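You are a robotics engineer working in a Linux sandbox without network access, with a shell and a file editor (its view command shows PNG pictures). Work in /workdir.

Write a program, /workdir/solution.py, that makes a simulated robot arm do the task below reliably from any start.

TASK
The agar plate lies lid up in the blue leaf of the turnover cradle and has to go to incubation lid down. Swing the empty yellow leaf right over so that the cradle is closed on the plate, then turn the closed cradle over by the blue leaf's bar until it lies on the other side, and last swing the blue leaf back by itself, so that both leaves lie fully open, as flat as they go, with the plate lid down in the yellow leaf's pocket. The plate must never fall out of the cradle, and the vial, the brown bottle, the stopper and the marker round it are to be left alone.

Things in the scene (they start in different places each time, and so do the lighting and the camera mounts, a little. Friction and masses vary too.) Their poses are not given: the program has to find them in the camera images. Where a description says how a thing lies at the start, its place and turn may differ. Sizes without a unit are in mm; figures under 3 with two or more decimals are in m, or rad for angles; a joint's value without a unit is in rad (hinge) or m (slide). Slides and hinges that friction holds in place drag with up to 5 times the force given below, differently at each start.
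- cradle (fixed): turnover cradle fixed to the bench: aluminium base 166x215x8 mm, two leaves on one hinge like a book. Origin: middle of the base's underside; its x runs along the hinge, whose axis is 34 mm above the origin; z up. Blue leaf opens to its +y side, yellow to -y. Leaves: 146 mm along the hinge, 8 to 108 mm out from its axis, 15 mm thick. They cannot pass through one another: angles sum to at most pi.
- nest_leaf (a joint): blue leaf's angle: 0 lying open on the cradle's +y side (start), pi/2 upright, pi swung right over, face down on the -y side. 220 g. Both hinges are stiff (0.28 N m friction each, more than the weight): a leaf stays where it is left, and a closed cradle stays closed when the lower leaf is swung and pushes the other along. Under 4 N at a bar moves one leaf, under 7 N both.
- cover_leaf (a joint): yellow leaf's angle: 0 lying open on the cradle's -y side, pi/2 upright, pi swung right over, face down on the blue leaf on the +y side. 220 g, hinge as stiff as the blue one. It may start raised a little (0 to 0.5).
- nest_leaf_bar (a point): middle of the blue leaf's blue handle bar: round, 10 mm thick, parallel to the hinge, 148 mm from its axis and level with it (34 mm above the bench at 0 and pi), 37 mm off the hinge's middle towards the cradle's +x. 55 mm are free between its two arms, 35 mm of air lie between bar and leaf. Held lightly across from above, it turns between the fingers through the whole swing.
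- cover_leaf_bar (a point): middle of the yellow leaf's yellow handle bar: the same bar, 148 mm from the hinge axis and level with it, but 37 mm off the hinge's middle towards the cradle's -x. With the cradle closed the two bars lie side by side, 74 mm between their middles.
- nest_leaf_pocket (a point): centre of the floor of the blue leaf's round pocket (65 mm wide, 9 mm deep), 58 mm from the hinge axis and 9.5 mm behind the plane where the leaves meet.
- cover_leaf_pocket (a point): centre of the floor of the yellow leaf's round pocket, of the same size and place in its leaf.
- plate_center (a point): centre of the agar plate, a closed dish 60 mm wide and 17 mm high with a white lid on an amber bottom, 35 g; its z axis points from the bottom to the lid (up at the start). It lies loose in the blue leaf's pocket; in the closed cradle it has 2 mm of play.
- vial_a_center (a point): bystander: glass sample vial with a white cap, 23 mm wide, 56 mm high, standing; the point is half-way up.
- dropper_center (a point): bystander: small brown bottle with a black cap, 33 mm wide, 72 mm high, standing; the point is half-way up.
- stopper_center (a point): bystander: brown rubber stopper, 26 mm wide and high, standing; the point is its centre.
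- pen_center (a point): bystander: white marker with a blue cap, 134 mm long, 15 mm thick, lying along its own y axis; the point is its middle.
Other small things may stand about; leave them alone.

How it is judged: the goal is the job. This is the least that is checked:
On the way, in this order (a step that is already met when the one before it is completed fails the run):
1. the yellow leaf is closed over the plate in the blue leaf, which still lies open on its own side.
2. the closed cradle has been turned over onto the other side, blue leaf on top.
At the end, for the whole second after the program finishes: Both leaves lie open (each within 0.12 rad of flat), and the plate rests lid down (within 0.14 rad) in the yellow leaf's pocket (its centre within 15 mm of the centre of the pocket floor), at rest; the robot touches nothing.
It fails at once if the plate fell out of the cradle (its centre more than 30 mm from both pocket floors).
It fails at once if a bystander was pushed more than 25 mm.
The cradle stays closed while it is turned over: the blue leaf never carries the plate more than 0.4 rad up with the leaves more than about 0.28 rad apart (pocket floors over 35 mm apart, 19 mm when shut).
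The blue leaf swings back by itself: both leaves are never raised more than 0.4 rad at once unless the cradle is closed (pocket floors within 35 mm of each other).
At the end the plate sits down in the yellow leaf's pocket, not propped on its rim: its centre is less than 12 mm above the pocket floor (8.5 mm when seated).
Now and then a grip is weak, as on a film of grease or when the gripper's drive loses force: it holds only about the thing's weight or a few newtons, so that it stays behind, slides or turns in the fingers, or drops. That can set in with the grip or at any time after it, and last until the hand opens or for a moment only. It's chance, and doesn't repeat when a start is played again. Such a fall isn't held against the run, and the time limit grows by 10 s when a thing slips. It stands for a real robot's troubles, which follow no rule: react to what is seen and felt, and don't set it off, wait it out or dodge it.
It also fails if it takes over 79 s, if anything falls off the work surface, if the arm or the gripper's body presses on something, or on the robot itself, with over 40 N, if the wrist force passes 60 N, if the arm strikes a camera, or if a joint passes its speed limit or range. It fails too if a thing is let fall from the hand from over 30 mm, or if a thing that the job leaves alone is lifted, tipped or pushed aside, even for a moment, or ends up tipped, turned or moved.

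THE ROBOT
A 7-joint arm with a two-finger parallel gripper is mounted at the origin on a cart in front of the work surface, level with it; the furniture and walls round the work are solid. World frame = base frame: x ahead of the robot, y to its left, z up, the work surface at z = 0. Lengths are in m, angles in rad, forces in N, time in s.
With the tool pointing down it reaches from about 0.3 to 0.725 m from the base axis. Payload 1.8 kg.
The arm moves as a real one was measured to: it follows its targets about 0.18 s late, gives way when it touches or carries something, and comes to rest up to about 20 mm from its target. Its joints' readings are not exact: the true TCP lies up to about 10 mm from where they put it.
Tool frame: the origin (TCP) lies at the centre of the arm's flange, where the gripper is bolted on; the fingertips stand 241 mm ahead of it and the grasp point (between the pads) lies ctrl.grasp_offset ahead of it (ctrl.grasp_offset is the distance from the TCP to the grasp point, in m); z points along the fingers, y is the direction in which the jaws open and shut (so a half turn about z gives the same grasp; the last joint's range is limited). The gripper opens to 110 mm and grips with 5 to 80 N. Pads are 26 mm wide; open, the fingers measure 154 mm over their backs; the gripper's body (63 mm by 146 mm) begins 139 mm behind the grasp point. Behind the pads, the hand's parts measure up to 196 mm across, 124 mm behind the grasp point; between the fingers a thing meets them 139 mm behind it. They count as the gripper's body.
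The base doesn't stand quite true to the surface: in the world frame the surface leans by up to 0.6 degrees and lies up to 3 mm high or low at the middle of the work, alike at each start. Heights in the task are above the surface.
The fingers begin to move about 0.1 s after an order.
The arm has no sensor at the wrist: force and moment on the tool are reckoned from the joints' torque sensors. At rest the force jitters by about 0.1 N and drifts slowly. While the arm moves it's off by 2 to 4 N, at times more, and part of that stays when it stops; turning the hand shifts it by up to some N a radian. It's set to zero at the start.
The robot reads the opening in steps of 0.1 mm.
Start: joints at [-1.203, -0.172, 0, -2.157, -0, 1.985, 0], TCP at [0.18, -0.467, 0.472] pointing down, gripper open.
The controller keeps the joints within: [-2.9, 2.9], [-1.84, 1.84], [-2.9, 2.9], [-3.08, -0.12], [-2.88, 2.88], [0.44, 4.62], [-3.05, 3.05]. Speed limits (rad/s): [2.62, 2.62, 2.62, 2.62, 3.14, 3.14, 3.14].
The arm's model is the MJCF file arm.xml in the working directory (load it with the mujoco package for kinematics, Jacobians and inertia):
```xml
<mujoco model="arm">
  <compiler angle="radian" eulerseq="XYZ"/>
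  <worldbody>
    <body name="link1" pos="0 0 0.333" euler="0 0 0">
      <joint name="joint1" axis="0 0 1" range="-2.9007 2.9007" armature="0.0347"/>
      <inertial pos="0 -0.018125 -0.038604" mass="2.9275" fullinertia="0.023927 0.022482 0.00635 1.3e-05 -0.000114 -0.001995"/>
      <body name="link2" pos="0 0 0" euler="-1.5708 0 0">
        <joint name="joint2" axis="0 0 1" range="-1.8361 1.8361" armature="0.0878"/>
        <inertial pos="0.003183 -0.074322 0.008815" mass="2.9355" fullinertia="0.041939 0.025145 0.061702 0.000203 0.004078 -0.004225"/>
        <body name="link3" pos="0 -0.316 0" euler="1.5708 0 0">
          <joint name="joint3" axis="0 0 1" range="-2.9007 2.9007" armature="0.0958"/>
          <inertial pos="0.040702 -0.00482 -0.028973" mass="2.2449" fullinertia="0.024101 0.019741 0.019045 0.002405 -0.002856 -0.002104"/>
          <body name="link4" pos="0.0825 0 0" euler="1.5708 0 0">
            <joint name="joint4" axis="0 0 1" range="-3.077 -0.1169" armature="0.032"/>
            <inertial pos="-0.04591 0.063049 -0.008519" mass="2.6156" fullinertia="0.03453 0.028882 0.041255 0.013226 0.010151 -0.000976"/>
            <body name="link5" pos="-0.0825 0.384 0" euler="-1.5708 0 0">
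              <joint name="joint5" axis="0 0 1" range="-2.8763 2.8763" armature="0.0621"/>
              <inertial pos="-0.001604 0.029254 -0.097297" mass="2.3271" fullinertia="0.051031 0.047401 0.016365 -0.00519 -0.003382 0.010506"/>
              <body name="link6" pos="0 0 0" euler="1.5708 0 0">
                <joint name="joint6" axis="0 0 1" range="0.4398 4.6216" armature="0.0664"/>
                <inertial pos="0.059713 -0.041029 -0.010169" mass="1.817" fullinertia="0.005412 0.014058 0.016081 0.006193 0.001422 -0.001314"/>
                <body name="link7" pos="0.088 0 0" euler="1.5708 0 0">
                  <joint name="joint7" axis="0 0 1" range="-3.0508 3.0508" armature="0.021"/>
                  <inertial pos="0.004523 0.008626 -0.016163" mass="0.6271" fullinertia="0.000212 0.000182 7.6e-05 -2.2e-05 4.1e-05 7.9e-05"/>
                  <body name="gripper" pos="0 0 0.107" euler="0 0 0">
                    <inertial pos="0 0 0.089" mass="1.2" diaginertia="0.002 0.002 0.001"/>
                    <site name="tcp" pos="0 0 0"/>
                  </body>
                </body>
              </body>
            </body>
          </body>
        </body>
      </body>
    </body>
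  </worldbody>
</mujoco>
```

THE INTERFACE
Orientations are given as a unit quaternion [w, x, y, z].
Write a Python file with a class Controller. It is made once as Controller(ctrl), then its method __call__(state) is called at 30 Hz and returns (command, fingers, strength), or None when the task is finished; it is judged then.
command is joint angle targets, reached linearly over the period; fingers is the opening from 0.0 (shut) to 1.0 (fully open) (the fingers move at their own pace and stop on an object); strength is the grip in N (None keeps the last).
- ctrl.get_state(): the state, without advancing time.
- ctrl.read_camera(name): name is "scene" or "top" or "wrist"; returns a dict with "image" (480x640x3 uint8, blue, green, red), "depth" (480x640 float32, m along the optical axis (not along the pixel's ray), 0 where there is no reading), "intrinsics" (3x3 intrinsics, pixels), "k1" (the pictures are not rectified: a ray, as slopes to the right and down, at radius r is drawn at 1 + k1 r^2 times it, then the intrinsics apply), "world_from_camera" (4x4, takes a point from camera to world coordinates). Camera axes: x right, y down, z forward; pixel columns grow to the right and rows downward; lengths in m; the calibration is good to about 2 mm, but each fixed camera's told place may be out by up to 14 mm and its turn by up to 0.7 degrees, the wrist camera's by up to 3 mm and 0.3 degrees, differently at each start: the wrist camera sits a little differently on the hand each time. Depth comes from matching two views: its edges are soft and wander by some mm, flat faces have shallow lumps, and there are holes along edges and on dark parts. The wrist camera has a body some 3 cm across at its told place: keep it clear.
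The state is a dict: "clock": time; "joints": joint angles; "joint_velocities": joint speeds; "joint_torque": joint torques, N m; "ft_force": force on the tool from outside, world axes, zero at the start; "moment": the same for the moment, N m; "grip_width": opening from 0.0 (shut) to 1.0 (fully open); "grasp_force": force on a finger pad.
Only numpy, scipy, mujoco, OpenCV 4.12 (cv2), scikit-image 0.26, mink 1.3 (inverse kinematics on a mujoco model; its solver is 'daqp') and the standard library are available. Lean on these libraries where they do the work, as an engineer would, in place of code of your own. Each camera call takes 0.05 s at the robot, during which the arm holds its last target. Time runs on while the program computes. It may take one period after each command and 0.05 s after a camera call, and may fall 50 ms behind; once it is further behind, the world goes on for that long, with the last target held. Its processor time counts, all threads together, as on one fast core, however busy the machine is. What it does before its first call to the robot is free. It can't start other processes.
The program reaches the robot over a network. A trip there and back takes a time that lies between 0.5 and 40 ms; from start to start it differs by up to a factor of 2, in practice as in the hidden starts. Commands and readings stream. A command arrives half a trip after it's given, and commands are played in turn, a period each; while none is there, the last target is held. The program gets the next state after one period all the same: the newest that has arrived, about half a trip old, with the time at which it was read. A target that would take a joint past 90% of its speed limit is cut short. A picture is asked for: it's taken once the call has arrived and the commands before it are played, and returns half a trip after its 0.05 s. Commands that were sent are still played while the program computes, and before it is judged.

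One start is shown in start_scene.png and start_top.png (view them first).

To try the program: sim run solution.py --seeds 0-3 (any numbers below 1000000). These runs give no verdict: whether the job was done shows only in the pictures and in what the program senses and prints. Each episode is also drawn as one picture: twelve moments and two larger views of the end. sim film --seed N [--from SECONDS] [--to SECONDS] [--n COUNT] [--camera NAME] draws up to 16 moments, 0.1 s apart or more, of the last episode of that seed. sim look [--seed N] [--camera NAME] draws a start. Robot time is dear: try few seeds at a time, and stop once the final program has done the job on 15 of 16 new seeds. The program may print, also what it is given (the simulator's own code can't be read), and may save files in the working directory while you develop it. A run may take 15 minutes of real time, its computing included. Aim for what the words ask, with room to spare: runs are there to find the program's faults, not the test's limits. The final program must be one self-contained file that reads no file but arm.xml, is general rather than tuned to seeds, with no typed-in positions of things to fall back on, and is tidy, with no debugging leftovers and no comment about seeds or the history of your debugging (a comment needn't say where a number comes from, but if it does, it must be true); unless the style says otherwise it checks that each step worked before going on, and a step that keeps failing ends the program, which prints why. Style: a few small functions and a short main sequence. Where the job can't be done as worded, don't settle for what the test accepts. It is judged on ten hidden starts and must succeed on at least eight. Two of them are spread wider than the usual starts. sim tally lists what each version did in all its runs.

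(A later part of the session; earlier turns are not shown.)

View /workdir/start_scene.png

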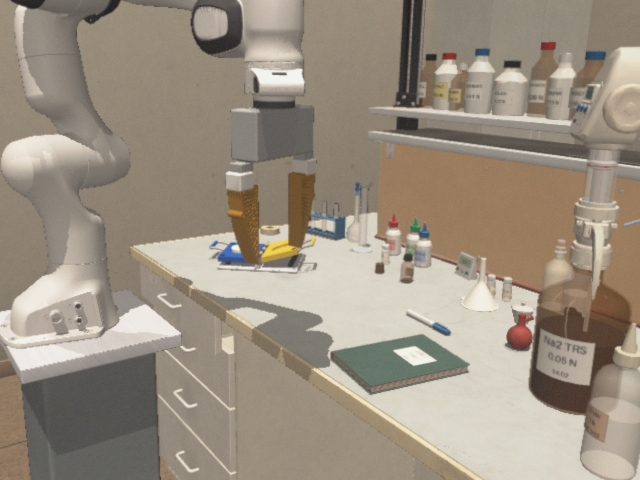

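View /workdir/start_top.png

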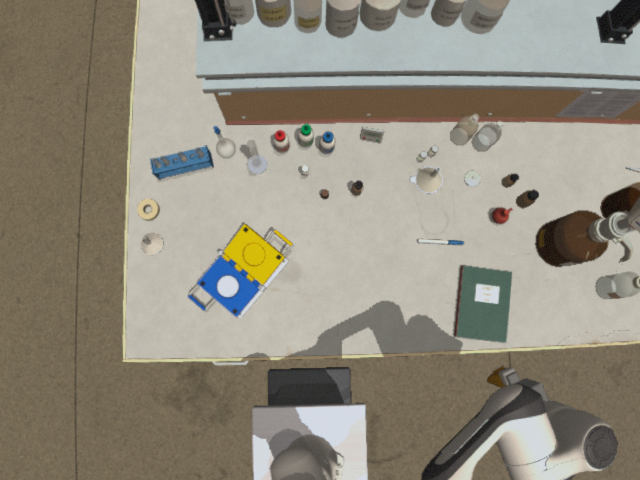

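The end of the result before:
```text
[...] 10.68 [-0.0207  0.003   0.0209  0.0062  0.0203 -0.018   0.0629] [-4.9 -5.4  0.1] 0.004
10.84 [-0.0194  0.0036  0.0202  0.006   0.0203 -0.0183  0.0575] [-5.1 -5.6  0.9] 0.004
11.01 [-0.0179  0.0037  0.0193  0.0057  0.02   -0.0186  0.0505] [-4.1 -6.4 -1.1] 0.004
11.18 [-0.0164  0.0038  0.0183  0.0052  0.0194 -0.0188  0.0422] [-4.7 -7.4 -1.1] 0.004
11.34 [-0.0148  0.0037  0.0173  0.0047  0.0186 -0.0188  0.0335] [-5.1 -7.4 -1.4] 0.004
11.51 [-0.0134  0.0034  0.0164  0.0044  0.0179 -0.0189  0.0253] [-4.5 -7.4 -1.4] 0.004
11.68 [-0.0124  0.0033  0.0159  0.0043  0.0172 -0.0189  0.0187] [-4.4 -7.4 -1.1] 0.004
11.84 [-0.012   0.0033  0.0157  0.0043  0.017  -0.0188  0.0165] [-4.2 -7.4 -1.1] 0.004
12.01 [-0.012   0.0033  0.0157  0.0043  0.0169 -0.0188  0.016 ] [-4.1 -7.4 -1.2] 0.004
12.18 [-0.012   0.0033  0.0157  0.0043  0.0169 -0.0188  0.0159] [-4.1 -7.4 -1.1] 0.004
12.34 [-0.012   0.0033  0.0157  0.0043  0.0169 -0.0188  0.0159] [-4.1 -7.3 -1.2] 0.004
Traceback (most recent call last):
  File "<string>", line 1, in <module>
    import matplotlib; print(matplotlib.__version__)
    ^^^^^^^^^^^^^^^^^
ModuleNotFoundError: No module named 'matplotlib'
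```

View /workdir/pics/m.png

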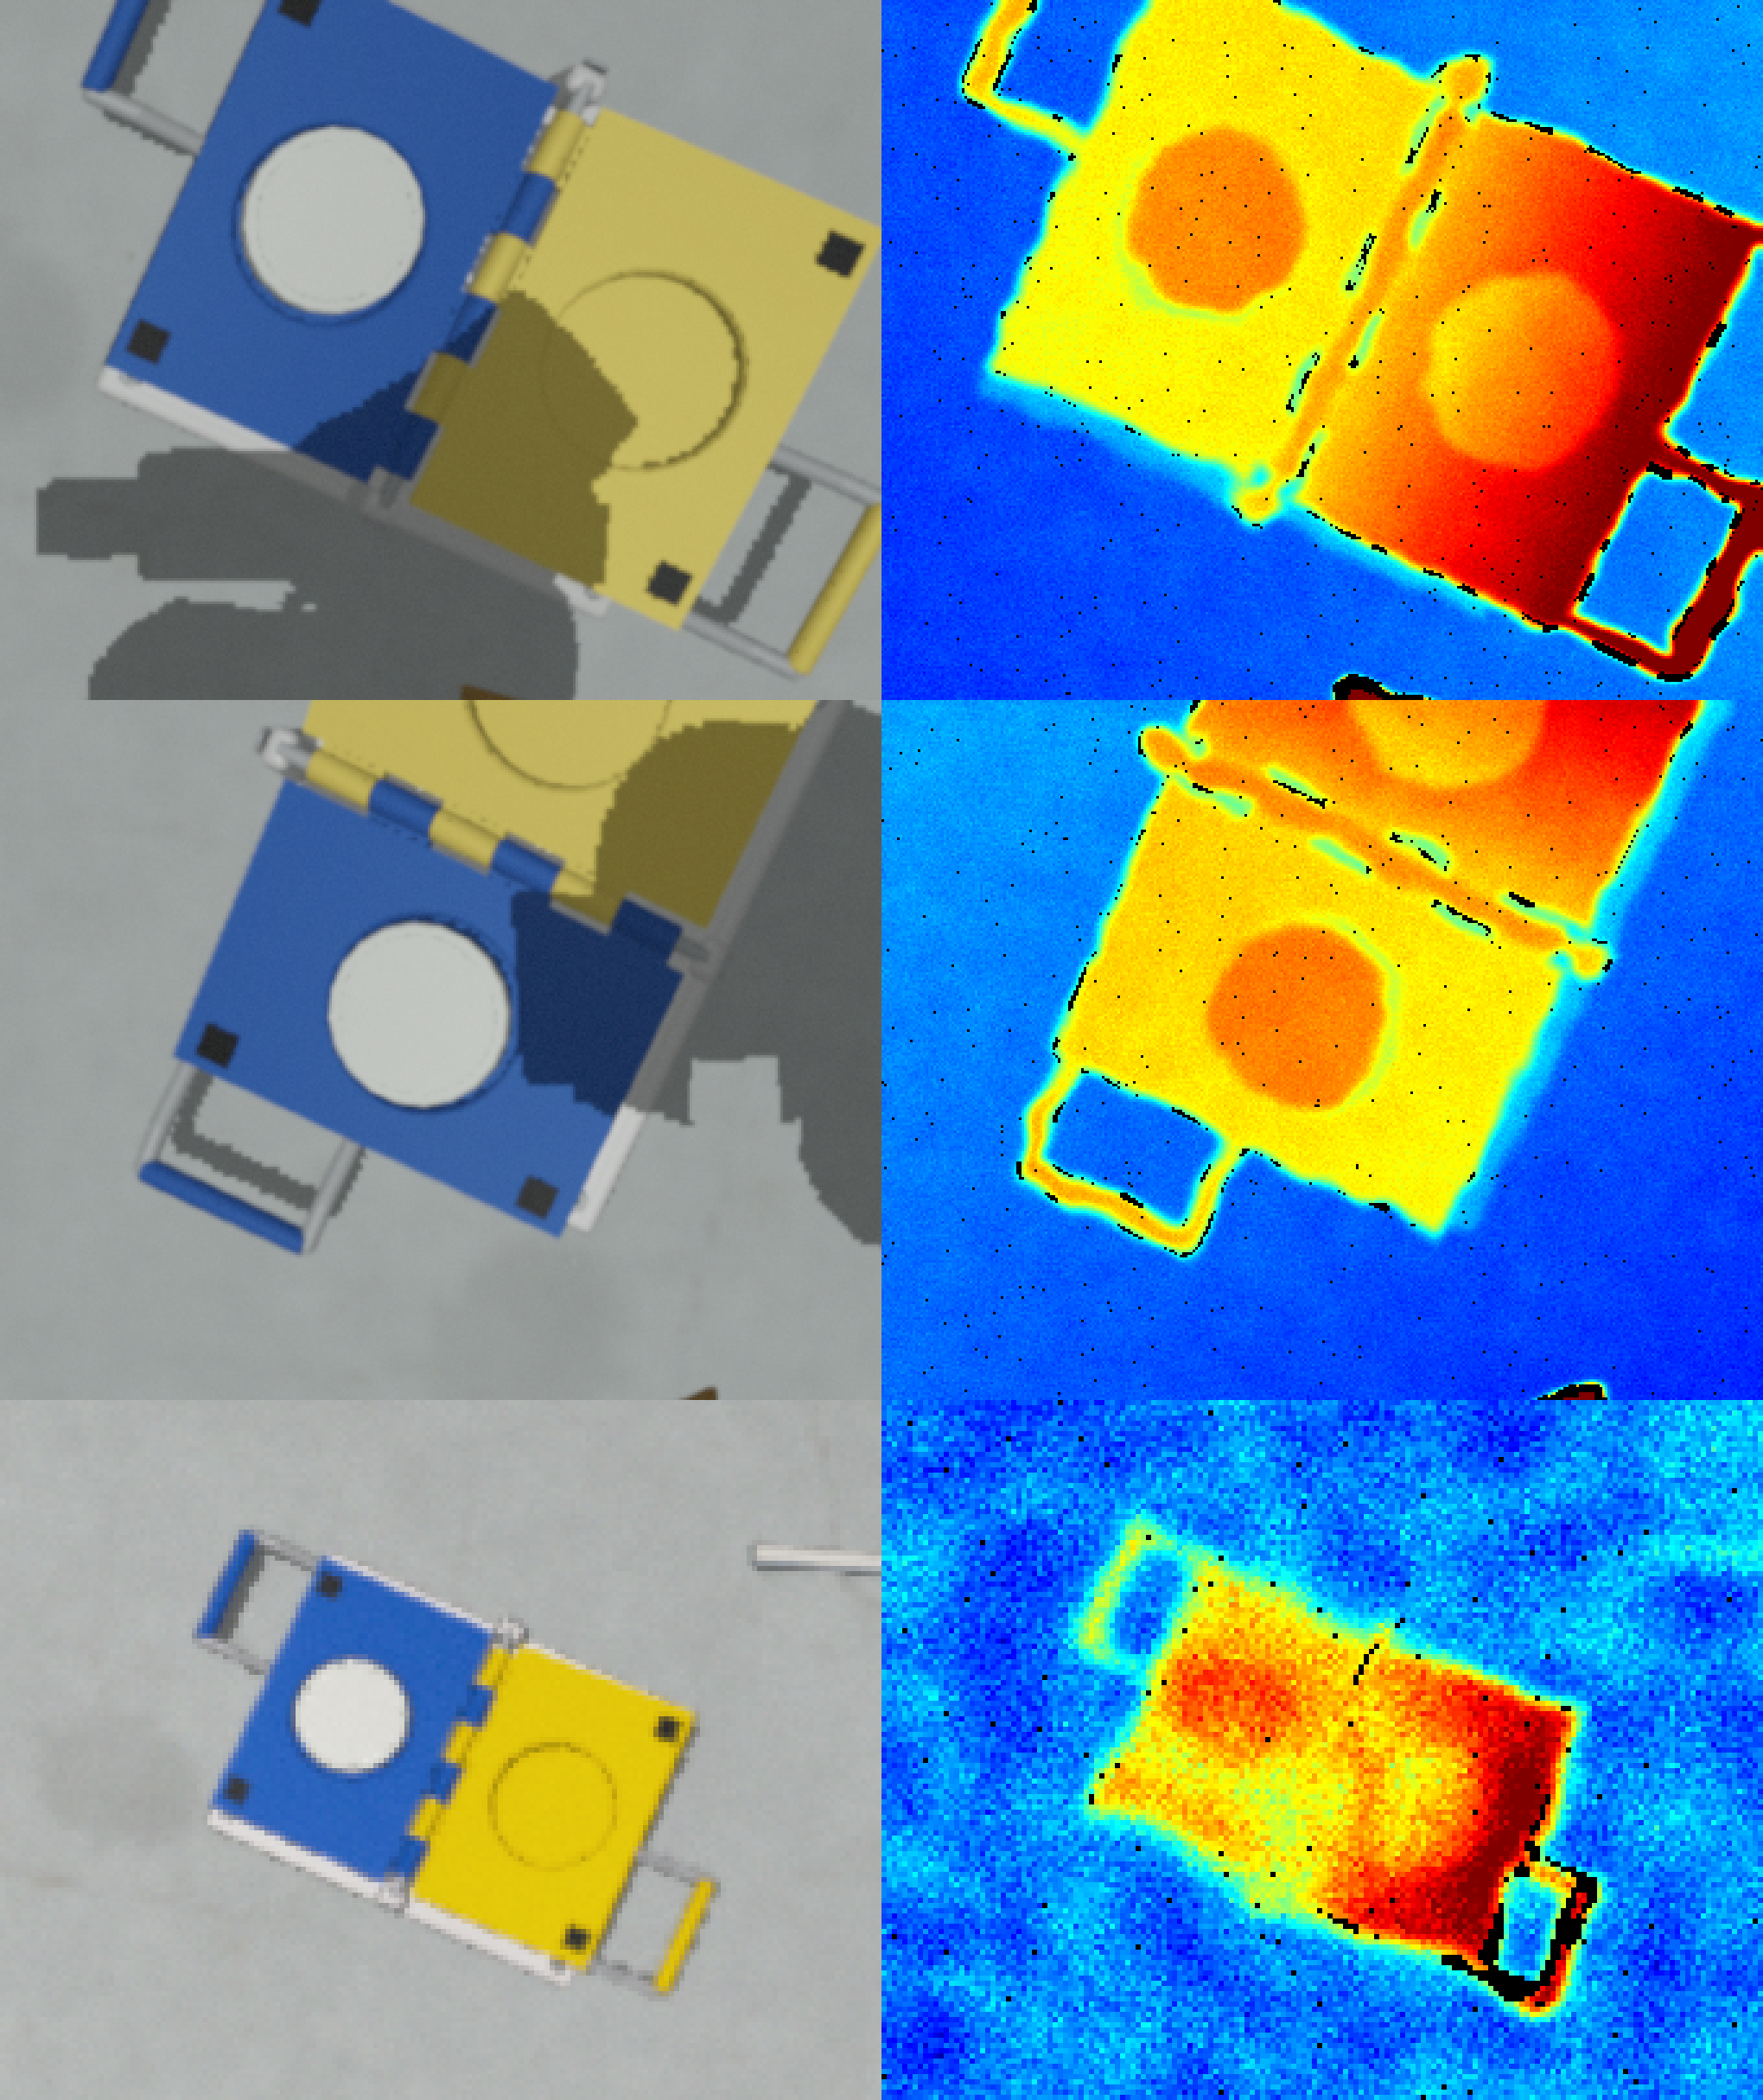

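```bash
cd /workdir; cat > solution.py <<'E'
"""Turn an agar plate over with the two-leaf turnover cradle.

The top camera finds the cradle roughly and the wrist camera exactly. Each leaf is
taken by its bar from above and led round the hinge until it meets its stop; the hand
then lets go, looks at both leaves, and takes the bar again if the leaf is not there.

A leaf's place is given as its sweep: the angle about the hinge from the cradle's +y
side (0) over the top to its -y side (pi), counted the same way for both leaves.
"""
from collections import deque, namedtuple

import cv2
import mink
import mujoco
import numpy as np
from scipy.spatial.transform import Rotation

DT = 1 / 30
UP = np.array([0.0, 0.0, 1.0])

# The cradle, in a frame at the middle of its hinge axis (m).
Leaf = namedtuple("Leaf", "name hues bar_x")
BLUE = Leaf("blue", (98, 125), 0.037)
YELLOW = Leaf("yellow", (19, 40), -0.037)
HINGE_HEIGHT = 0.034
LEAF_EDGE = 0.108
BAR_REACH = 0.148
BAR_RADIUS = 0.005
POCKET_REACH = 0.058
PLATE_TOP = 0.0075

# The hand.
MAX_OPENING = 0.110
OPENING = 0.034         # clears the bar, and the inner finger still clears the leaf
GRIP = 25.0             # N
BITE = 0.002            # the bar is held this far behind the grasp point
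HOVER = 0.055           # height above a bar from which the fingers go straight down
VIEW_HEIGHT = 0.41      # of the wrist camera above the hinge

# The motions.
LAG_TICKS = 6           # the arm follows its targets this late
TRIM_RATE = 3.0         # 1/s, of the correction for friction and load
SWING_SPEED = 0.55      # rad/s, mean
GIVE = 0.0005           # m/N, how the hand yields to force along the leaf
PRESS = 8.0             # N above the hinge's drag that marks a leaf's stop
OVERTRAVEL = 0.08       # rad, the most a leaf is pressed past its expected stop
MAX_FORCE = 42.0        # N
FLAT = 0.04             # rad, a leaf this near its goal is there
TRIES = 5


class Failure(Exception):
    """The job cannot be carried on."""


# ---------------------------------------------------------------- seeing

class View:
    """One picture as rays, world points and colours, pixel by pixel."""

    def __init__(self, camera):
        rows, cols = camera["depth"].shape
        pixels = np.mgrid[:cols, :rows].T.reshape(-1, 1, 2).astype(np.float32)
        slopes = cv2.undistortPoints(pixels, camera["intrinsics"], np.array([camera["k1"], 0, 0, 0]))
        pose = camera["world_from_camera"]
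        self.eye = pose[:3, 3]
        self.rays = np.dstack([slopes.reshape(rows, cols, 2), np.ones((rows, cols))]) @ pose[:3, :3].T
        self.depth = camera["depth"]
        self.points = self.eye + self.rays * self.depth[..., None]
        self.hsv = cv2.cvtColor(camera["image"], cv2.COLOR_BGR2HSV)

    def coloured(self, leaf):
        return cv2.inRange(self.hsv, (leaf.hues[0], 75, 35), (leaf.hues[1], 255, 255)) > 0


class Cradle:
    """The cradle's frame: origin on the hinge axis, x along it, y to the blue leaf's side."""

    def __init__(self, origin, across, up):
        x = np.cross(across, up)
        x /= np.linalg.norm(x)
        self.origin = origin
        self.axes = np.column_stack([x, np.cross(up, x), up])

    def local(self, points):
        return (points - self.origin) @ self.axes

    def outward(self, sweep):
        return self.axes @ [0, np.cos(sweep), np.sin(sweep)]

    def bar(self, leaf, sweep):
        return self.origin + leaf.bar_x * self.axes[:, 0] + BAR_REACH * self.outward(sweep)


def largest_blob(mask):
    count, labels, stats, _ = cv2.connectedComponentsWithStats(mask.astype(np.uint8))
    if count < 2 or stats[1:, cv2.CC_STAT_AREA].max() < 300:
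        raise Failure("the cradle's leaves are not in sight")
    return labels == 1 + np.argmax(stats[1:, cv2.CC_STAT_AREA])


def fit_plane(points):
    """Middle and upward normal of the plane that most of the points lie in."""
    near = np.abs(points[:, 2] - np.median(points[:, 2])) < 0.01
    for band in (0.005, 0.003, 0.002, 0.002):
        middle = points[near].mean(axis=0)
        normal = np.linalg.eigh(np.cov(points[near].T))[1][:, 0]
        near = np.abs((points - middle) @ normal) < band
    return middle, normal * np.sign(normal[2])


def find_cradle(view):
    """The open cradle's rough frame, from the middles of its two coloured leaves."""
    low = (view.depth > 0) & (np.abs(view.points[..., 2] - 0.05) < 0.07)
    yellow = view.points[largest_blob(view.coloured(YELLOW) & low)].mean(axis=0)
    beside = np.linalg.norm(view.points - yellow, axis=2) < 0.21
    blue = view.points[largest_blob(view.coloured(BLUE) & low & beside)].mean(axis=0)
    cradle = Cradle(blue, blue - yellow, UP)
    cradle.origin = blue - POCKET_REACH * cradle.axes[:, 1]
    return cradle


def measure_cradle(view):
    """The open cradle's exact frame, from the bench's plane and the blue leaf's outline."""
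    rough = find_cradle(view)
    local = rough.local(view.points)
    bench = (view.depth > 0) & (np.abs(local[..., 2] + HINGE_HEIGHT) < 0.015)
    _, up = fit_plane(view.points[bench][::10])
    rough = Cradle(rough.origin, rough.axes[:, 1], up)

    face = largest_blob(view.coloured(BLUE) & (np.linalg.norm(local, axis=2) < 0.2) | view.coloured(BLUE) & (view.depth == 0))
    rough.origin = rough.origin + up * np.median(rough.local(view.points[face & (view.depth > 0)])[:, 2])
    rays = view.rays[face]
    flat = rough.local(view.eye + rays * ((rough.origin - view.eye) @ up / (rays @ up))[:, None])[:, :2]
    corners = cv2.boxPoints(cv2.minAreaRect(flat[flat[:, 1] > 0.025].astype(np.float32)))
    outer = corners[np.argsort(corners[:, 1])[2:]]
    left, right = outer[np.argsort(outer[:, 0])] @ rough.axes[:, :2].T + rough.origin
    if abs(np.linalg.norm(right - left) - 0.146) > 0.008:
        raise Failure("the blue leaf's outline has the wrong size")
    cradle = Cradle(rough.origin, np.cross(up, right - left), up)
    cradle.origin = (left + right) / 2 - LEAF_EDGE * cradle.axes[:, 1]
    return cradle


def measure_sweep(view, cradle, leaf):
    """A leaf's sweep, from where its bar is seen."""
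    core = cv2.erode(view.coloured(leaf).astype(np.uint8), np.ones((5, 5), np.uint8)) > 0
    core &= view.depth > 0
    rays = view.rays[core] / np.linalg.norm(view.rays[core], axis=1, keepdims=True)
    x, y, z = cradle.local(view.points[core] + 0.9 * BAR_RADIUS * rays).T
    on_bar = (np.abs(x - leaf.bar_x) < 0.02) & (np.abs(np.hypot(y, z) - BAR_REACH) < 0.012)
    if on_bar.sum() < 30:
        raise Failure(f"the {leaf.name} bar is not in sight")
    return np.pi / 2 - np.median(np.arctan2(y[on_bar], z[on_bar]))


def check_plate(view, cradle):
    """Fail unless the plate sits level in the yellow pocket with its amber bottom up."""
    local = cradle.local(view.points)
    disc = (view.depth > 0) & (np.hypot(local[..., 0], local[..., 1] + POCKET_REACH) < 0.022)
    middle, normal = fit_plane(local[disc])
    if abs(middle[2] - PLATE_TOP) > 0.004 or normal[2] < np.cos(0.12):
        raise Failure("the plate does not sit flat in the yellow pocket")
    if np.median(view.hsv[disc][:, 1]) < 60:
        raise Failure("the plate still shows its white lid")


# ---------------------------------------------------------------- moving

def ease(seconds):
    """Fractions from 0 to 1, one for each tick, that start and stop smoothly."""
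    ticks = max(2, round(seconds / DT))
    return (1 - np.cos(np.pi * np.arange(1, ticks + 1) / ticks)) / 2


class Arm:
    """Leads the grasp point along a path. Its motions are generators of commands."""

    def __init__(self, ctrl):
        model = mujoco.MjModel.from_xml_path("arm.xml")
        self.planned, self.measured = mink.Configuration(model), mink.Configuration(model)
        self.pose_task = mink.FrameTask("tcp", "site", position_cost=1.0, orientation_cost=0.5)
        self.elbow_task = mink.PostureTask(model, cost=[0, 0, 0.05, 0, 0, 0, 0])
        self.elbow_task.set_target(np.zeros(7))
        self.offset = np.array([0, 0, ctrl.grasp_offset + BITE])
        self.opening = MAX_OPENING
        self.force = np.zeros(3)
        self.sense(ctrl.get_state())
        self.restart()

    def sense(self, state):
        self.joints = np.array(state["joints"])
        self.measured.update(self.joints)
        tool = self.measured.get_transform_frame_to_world("tcp", "site")
        self.position, self.attitude = tool.apply(self.offset), tool.rotation().as_matrix()
        self.force = self.force + 0.3 * (state["ft_force"] - self.force)
        self.width = state["grip_width"] * MAX_OPENING

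    def restart(self):
        """Plan on from where the arm really is."""
        self.planned.update(self.joints)
        self.past = deque([self.joints], maxlen=LAG_TICKS)
        self.trim = np.zeros(7)
        self.target, self.turn = self.position, self.attitude

    def command(self, joints):
        return joints, self.opening / MAX_OPENING, GRIP

    def track(self, point):
        """One tick's command: the joints for the point, trimmed by the error summed so far."""
        self.target = point
        self.pose_task.set_target(mink.SE3.from_rotation_and_translation(
            mink.SO3.from_matrix(self.turn), point - self.turn @ self.offset))
        for _ in range(2):
            step = mink.solve_ik(self.planned, [self.pose_task, self.elbow_task], 1.0, "daqp", damping=1e-3)
            self.planned.integrate_inplace(step, 1.0)
        self.trim = np.clip(self.trim + TRIM_RATE * DT * (self.past[0] - self.joints), -0.25, 0.25)
        self.past.append(self.planned.q)
        return self.command(self.planned.q + self.trim)

    def move(self, point, turn, speed):
        start, first = self.target, self.turn
        twist = Rotation.from_matrix(turn @ first.T).as_rotvec()
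        for part in ease(max(0.4 + np.linalg.norm(point - start) / speed, np.linalg.norm(twist) / 0.9)):
            self.turn = Rotation.from_rotvec(part * twist).as_matrix() @ first
            yield self.track(start + part * (point - start))

    def wait(self, seconds):
        for _ in ease(seconds):
            yield self.track(self.target)

    def settle(self, tolerance):
        """Hold the target until the hand has stayed near it for a moment, 1.5 s at most."""
        calm = 0
        for _ in ease(1.5):
            yield self.track(self.target)
            calm = calm + 1 if np.linalg.norm(self.position - self.target) < tolerance else 0
            if calm >= 5:
                return

    def unload(self):
        """Take the strain off the arm, so that it does not spring when the fingers open."""
        strained = self.planned.q + self.trim
        for part in ease(0.5):
            yield self.command(strained + part * (self.joints - strained))
        self.restart()


# ---------------------------------------------------------------- the job

def hand_turn(cradle):
    """Fingers down, jaws across the bars, camera on the side away from the base."""
    along = cradle.axes[:, 0] * np.copysign(1, cradle.axes[:2, 0] @ cradle.origin[:2])
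    along = np.append(along[:2] / np.linalg.norm(along[:2]), 0)
    return np.column_stack([along, np.cross(-UP, along), -UP])


def holds_bar(arm):
    return 0.005 < arm.width < 0.015


class Controller:
    def __init__(self, ctrl):
        self.ctrl = ctrl
        self.arm = Arm(ctrl)
        self.job = self.turn_plate_over()

    def __call__(self, state):
        self.arm.sense(state)
        try:
            return next(self.job, None)
        except Failure as reason:
            print(f"Stopped: {reason}.")
            return None

    def turn_plate_over(self):
        self.cradle = find_cradle(View(self.ctrl.read_camera("top")))
        self.arm.opening = OPENING
        self.view_point = self.point_over_cradle()
        yield from self.look()
        self.cradle = measure_cradle(self.view)

        yield from self.bring(YELLOW, 0.0, "close the cradle")
        yield from self.bring(BLUE, np.pi, "turn the closed cradle over")
        yield from self.bring(BLUE, 0.0, "swing the blue leaf back")
        yield from self.bring(YELLOW, np.pi, "have the yellow leaf flat")
        check_plate(self.view, self.cradle)
        print("Done: the plate lies lid down in the open cradle.")

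    def point_over_cradle(self):
        """The grasp point that puts the wrist camera straight above the hinge."""
        eye = self.ctrl.read_camera("wrist")["world_from_camera"][:3, 3]
        to_grasp_point = self.arm.attitude.T @ (self.arm.position - eye)
        return self.cradle.origin + VIEW_HEIGHT * UP + hand_turn(self.cradle) @ to_grasp_point

    def look(self):
        yield from self.arm.move(self.view_point, hand_turn(self.cradle), 0.22)
        yield from self.arm.settle(0.004)
        self.view = View(self.ctrl.read_camera("wrist"))

    def bring(self, leaf, goal, step):
        """Swing a leaf until it is seen at its goal."""
        for attempt in range(TRIES + 1):
            sweep = measure_sweep(self.view, self.cradle, leaf)
            if abs(sweep - goal) < FLAT:
                return
            if attempt == TRIES:
                raise Failure(f"could not {step}: the {leaf.name} leaf is {abs(sweep - goal):.2f} rad short")
            if attempt:
                print(f"The {leaf.name} leaf is {abs(sweep - goal):.2f} rad short: taking its bar again.")
            if (yield from self.take(self.cradle.bar(leaf, sweep))):
                yield from self.swing(leaf, sweep, goal)
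            yield from self.let_go()
            yield from self.look()

    def take(self, bar):
        """Grip a bar from above. Returns whether it is held."""
        arm = self.arm
        yield from arm.move(bar + HOVER * UP, hand_turn(self.cradle), 0.18)
        yield from arm.settle(0.003)
        free = arm.force
        for command in arm.move(bar, arm.turn, 0.05):
            yield command
            if (arm.force - free) @ UP > 10:
                print("The fingers met something on the way down.")
                return False
        yield from arm.settle(0.002)
        self.unloaded_force = arm.force
        arm.opening = 0.0
        yield from arm.wait(0.6)
        return holds_bar(arm)

    def swing(self, leaf, start, goal):
        """Lead the held bar round the hinge and press the leaf on its stop. Ends early on trouble."""
        arm, cradle = self.arm, self.cradle
        way = np.sign(goal - start)
        arc = start + (goal - start) * ease(0.6 + abs(goal - start) / SWING_SPEED)
        beyond = goal + way * OVERTRAVEL * np.minimum(1, np.arange(45) / 30)
        drags = []
        for sweep in np.concatenate([arc, beyond]):
            force = arm.force - self.unloaded_force
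            outward = cradle.outward(sweep)
            yield arm.track(cradle.bar(leaf, sweep) + GIVE * (force @ outward) * outward)
            if not holds_bar(arm):
                print(f"The {leaf.name} bar slipped from the grip.")
                return
            if np.linalg.norm(force) > MAX_FORCE:
                print(f"The {leaf.name} leaf resists too hard.")
                return
            drag = -way * force @ cradle.outward(sweep + np.pi / 2)
            if way * (goal - sweep) > 0.03:
                drags.append(drag)
            elif drag > max(drags[-45:], default=0) + PRESS:
                return

    def let_go(self):
        arm = self.arm
        yield from arm.unload()
        arm.opening = OPENING
        yield from arm.wait(0.4)
        yield from arm.move(arm.target + HOVER * UP, hand_turn(self.cradle), 0.12)
E
cat > dev/tail.py <<'E'


import pickle as _p, os as _os, time as _t
_Base = Controller
class _Spy:
    def __init__(s, c, o): s.c=c; s.o=o; s.grasp_offset=c.grasp_offset
    def get_state(s): return s.c.get_state()
    def read_camera(s, n):
        r=s.c.read_camera(n); s.o.pics.append((n,s.o.phase,s.o.arm.joints.copy(),r)); return r
class Controller(_Base):
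    def __init__(s, ctrl):
        s.pics=[]; s.log=[]; s.phase='start'; s.sw=[]
        super().__init__(_Spy(ctrl,s))
    def look(s):
        s.phase='look'; yield from super().look()
        if s.sw: print('  t=%.1f'%s.t,'sweeps',[round(float(measure_sweep(s.view,s.cradle,l)),3) for l in (BLUE,YELLOW)])
    def take(s,bar):
        s.phase='take'; r=yield from super().take(bar)
        if CLOSEUP: s.ctrl.read_camera('wrist')
        return r
    def swing(s,l,a,b):
        s.phase='swing'; s.sw.append((l.name,a,b,s.t,s.unloaded_force)); yield from super().swing(l,a,b)
        if CLOSEUP: s.ctrl.read_camera('wrist')
    def let_go(s):
        s.phase='letgo'; yield from super().let_go()
    def __call__(s,st):
        s.t=st['clock']
        try: r=super().__call__(st)
        except Exception:
            import traceback; print(traceback.format_exc()); r=None
        s.log.append(dict(st=st,cmd=r,phase=s.phase,pos=s.arm.position,tgt=s.arm.target,q=s.arm.planned.q,att=s.arm.attitude))
        if r is None:
            n='dev/log_%d.pkl'%(_t.time()*1000); print(n, s.cradle.origin.round(3), 'yaw %.0f'%np.degrees(np.arctan2(*s.cradle.axes[1::-1,0])))
            _p.dump(dict(log=s.log,pics=s.pics,sw=s.sw,origin=s.cradle.origin,axes=s.cradle.axes),open(n,'wb'))
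        return r
CLOSEUP=True
E
cat > dev/t0.py <<'E'
import sys;sys.path.insert(0,'.')
from solution import *
import pickle,time
np.set_printoptions(precision=4,suppress=True,linewidth=170)
P,L=pickle.load(open('dev/probe.pkl','rb'))
t=time.time();v=View(P[0]['top']);c=find_cradle(v);print(c.origin,c.axes,time.time()-t)
v2=View(P[1]['wrist']);c=find_cradle(v2);print(c.origin,c.axes)
print(measure_sweep(v2,c,YELLOW))
for r in range(0,200,8): print(r,v.points[r,320])
E
python dev/t0.py
```

```text
[ 0.5447 -0.1269  0.0411] [[ 0.9183  0.3959  0.    ]
 [-0.3959  0.9183  0.    ]
 [ 0.     -0.      1.    ]] 0.08533120155334473
[ 0.5422 -0.1394  0.0408] [[ 0.9206  0.3905  0.    ]
 [-0.3905  0.9206  0.    ]
 [ 0.     -0.      1.    ]]
2.840925876383743
0 [ 1.044  -0.0159  0.5168]
8 [ 1.0299 -0.016   0.5107]
16 [ 1.0255 -0.0163  0.4894]
24 [ 1.0275 -0.0169  0.4567]
32 [ 1.0285 -0.0175  0.424 ]
40 [ 1.0116 -0.0175  0.42  ]
48 [ 0.9901 -0.0173  0.4243]
56 [ 0.9696 -0.0172  0.4272]
64 [ 0.9543 -0.0172  0.4211]
72 [ 0.9426 -0.0174  0.4076]
80 [ 0.9492 -0.0184  0.3559]
88 [ 0.9332 -0.0184  0.3486]
96 [ 0.9859 -0.0217  0.1884]
104 [ 0.994  -0.023   0.1183]
112 [ 0.9907 -0.0239  0.0701]
120 [ 0.9832 -0.0247  0.0285]
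128 [ 0.933  -0.0231  0.0964]
136 [ 0.918  -0.0235  0.0737]
144 [ 0.9129 -0.0245  0.0203]
152 [ 0.8931 -0.0246  0.0071]
160 [ 0.87   -0.0246  0.0034]
168 [ 0.8448 -0.0244  0.0069]
176 [ 0.8194 -0.0242  0.0124]
184 [ 0.7968 -0.0241  0.0081]
192 [ 0.771  -0.0238  0.017 ]
```

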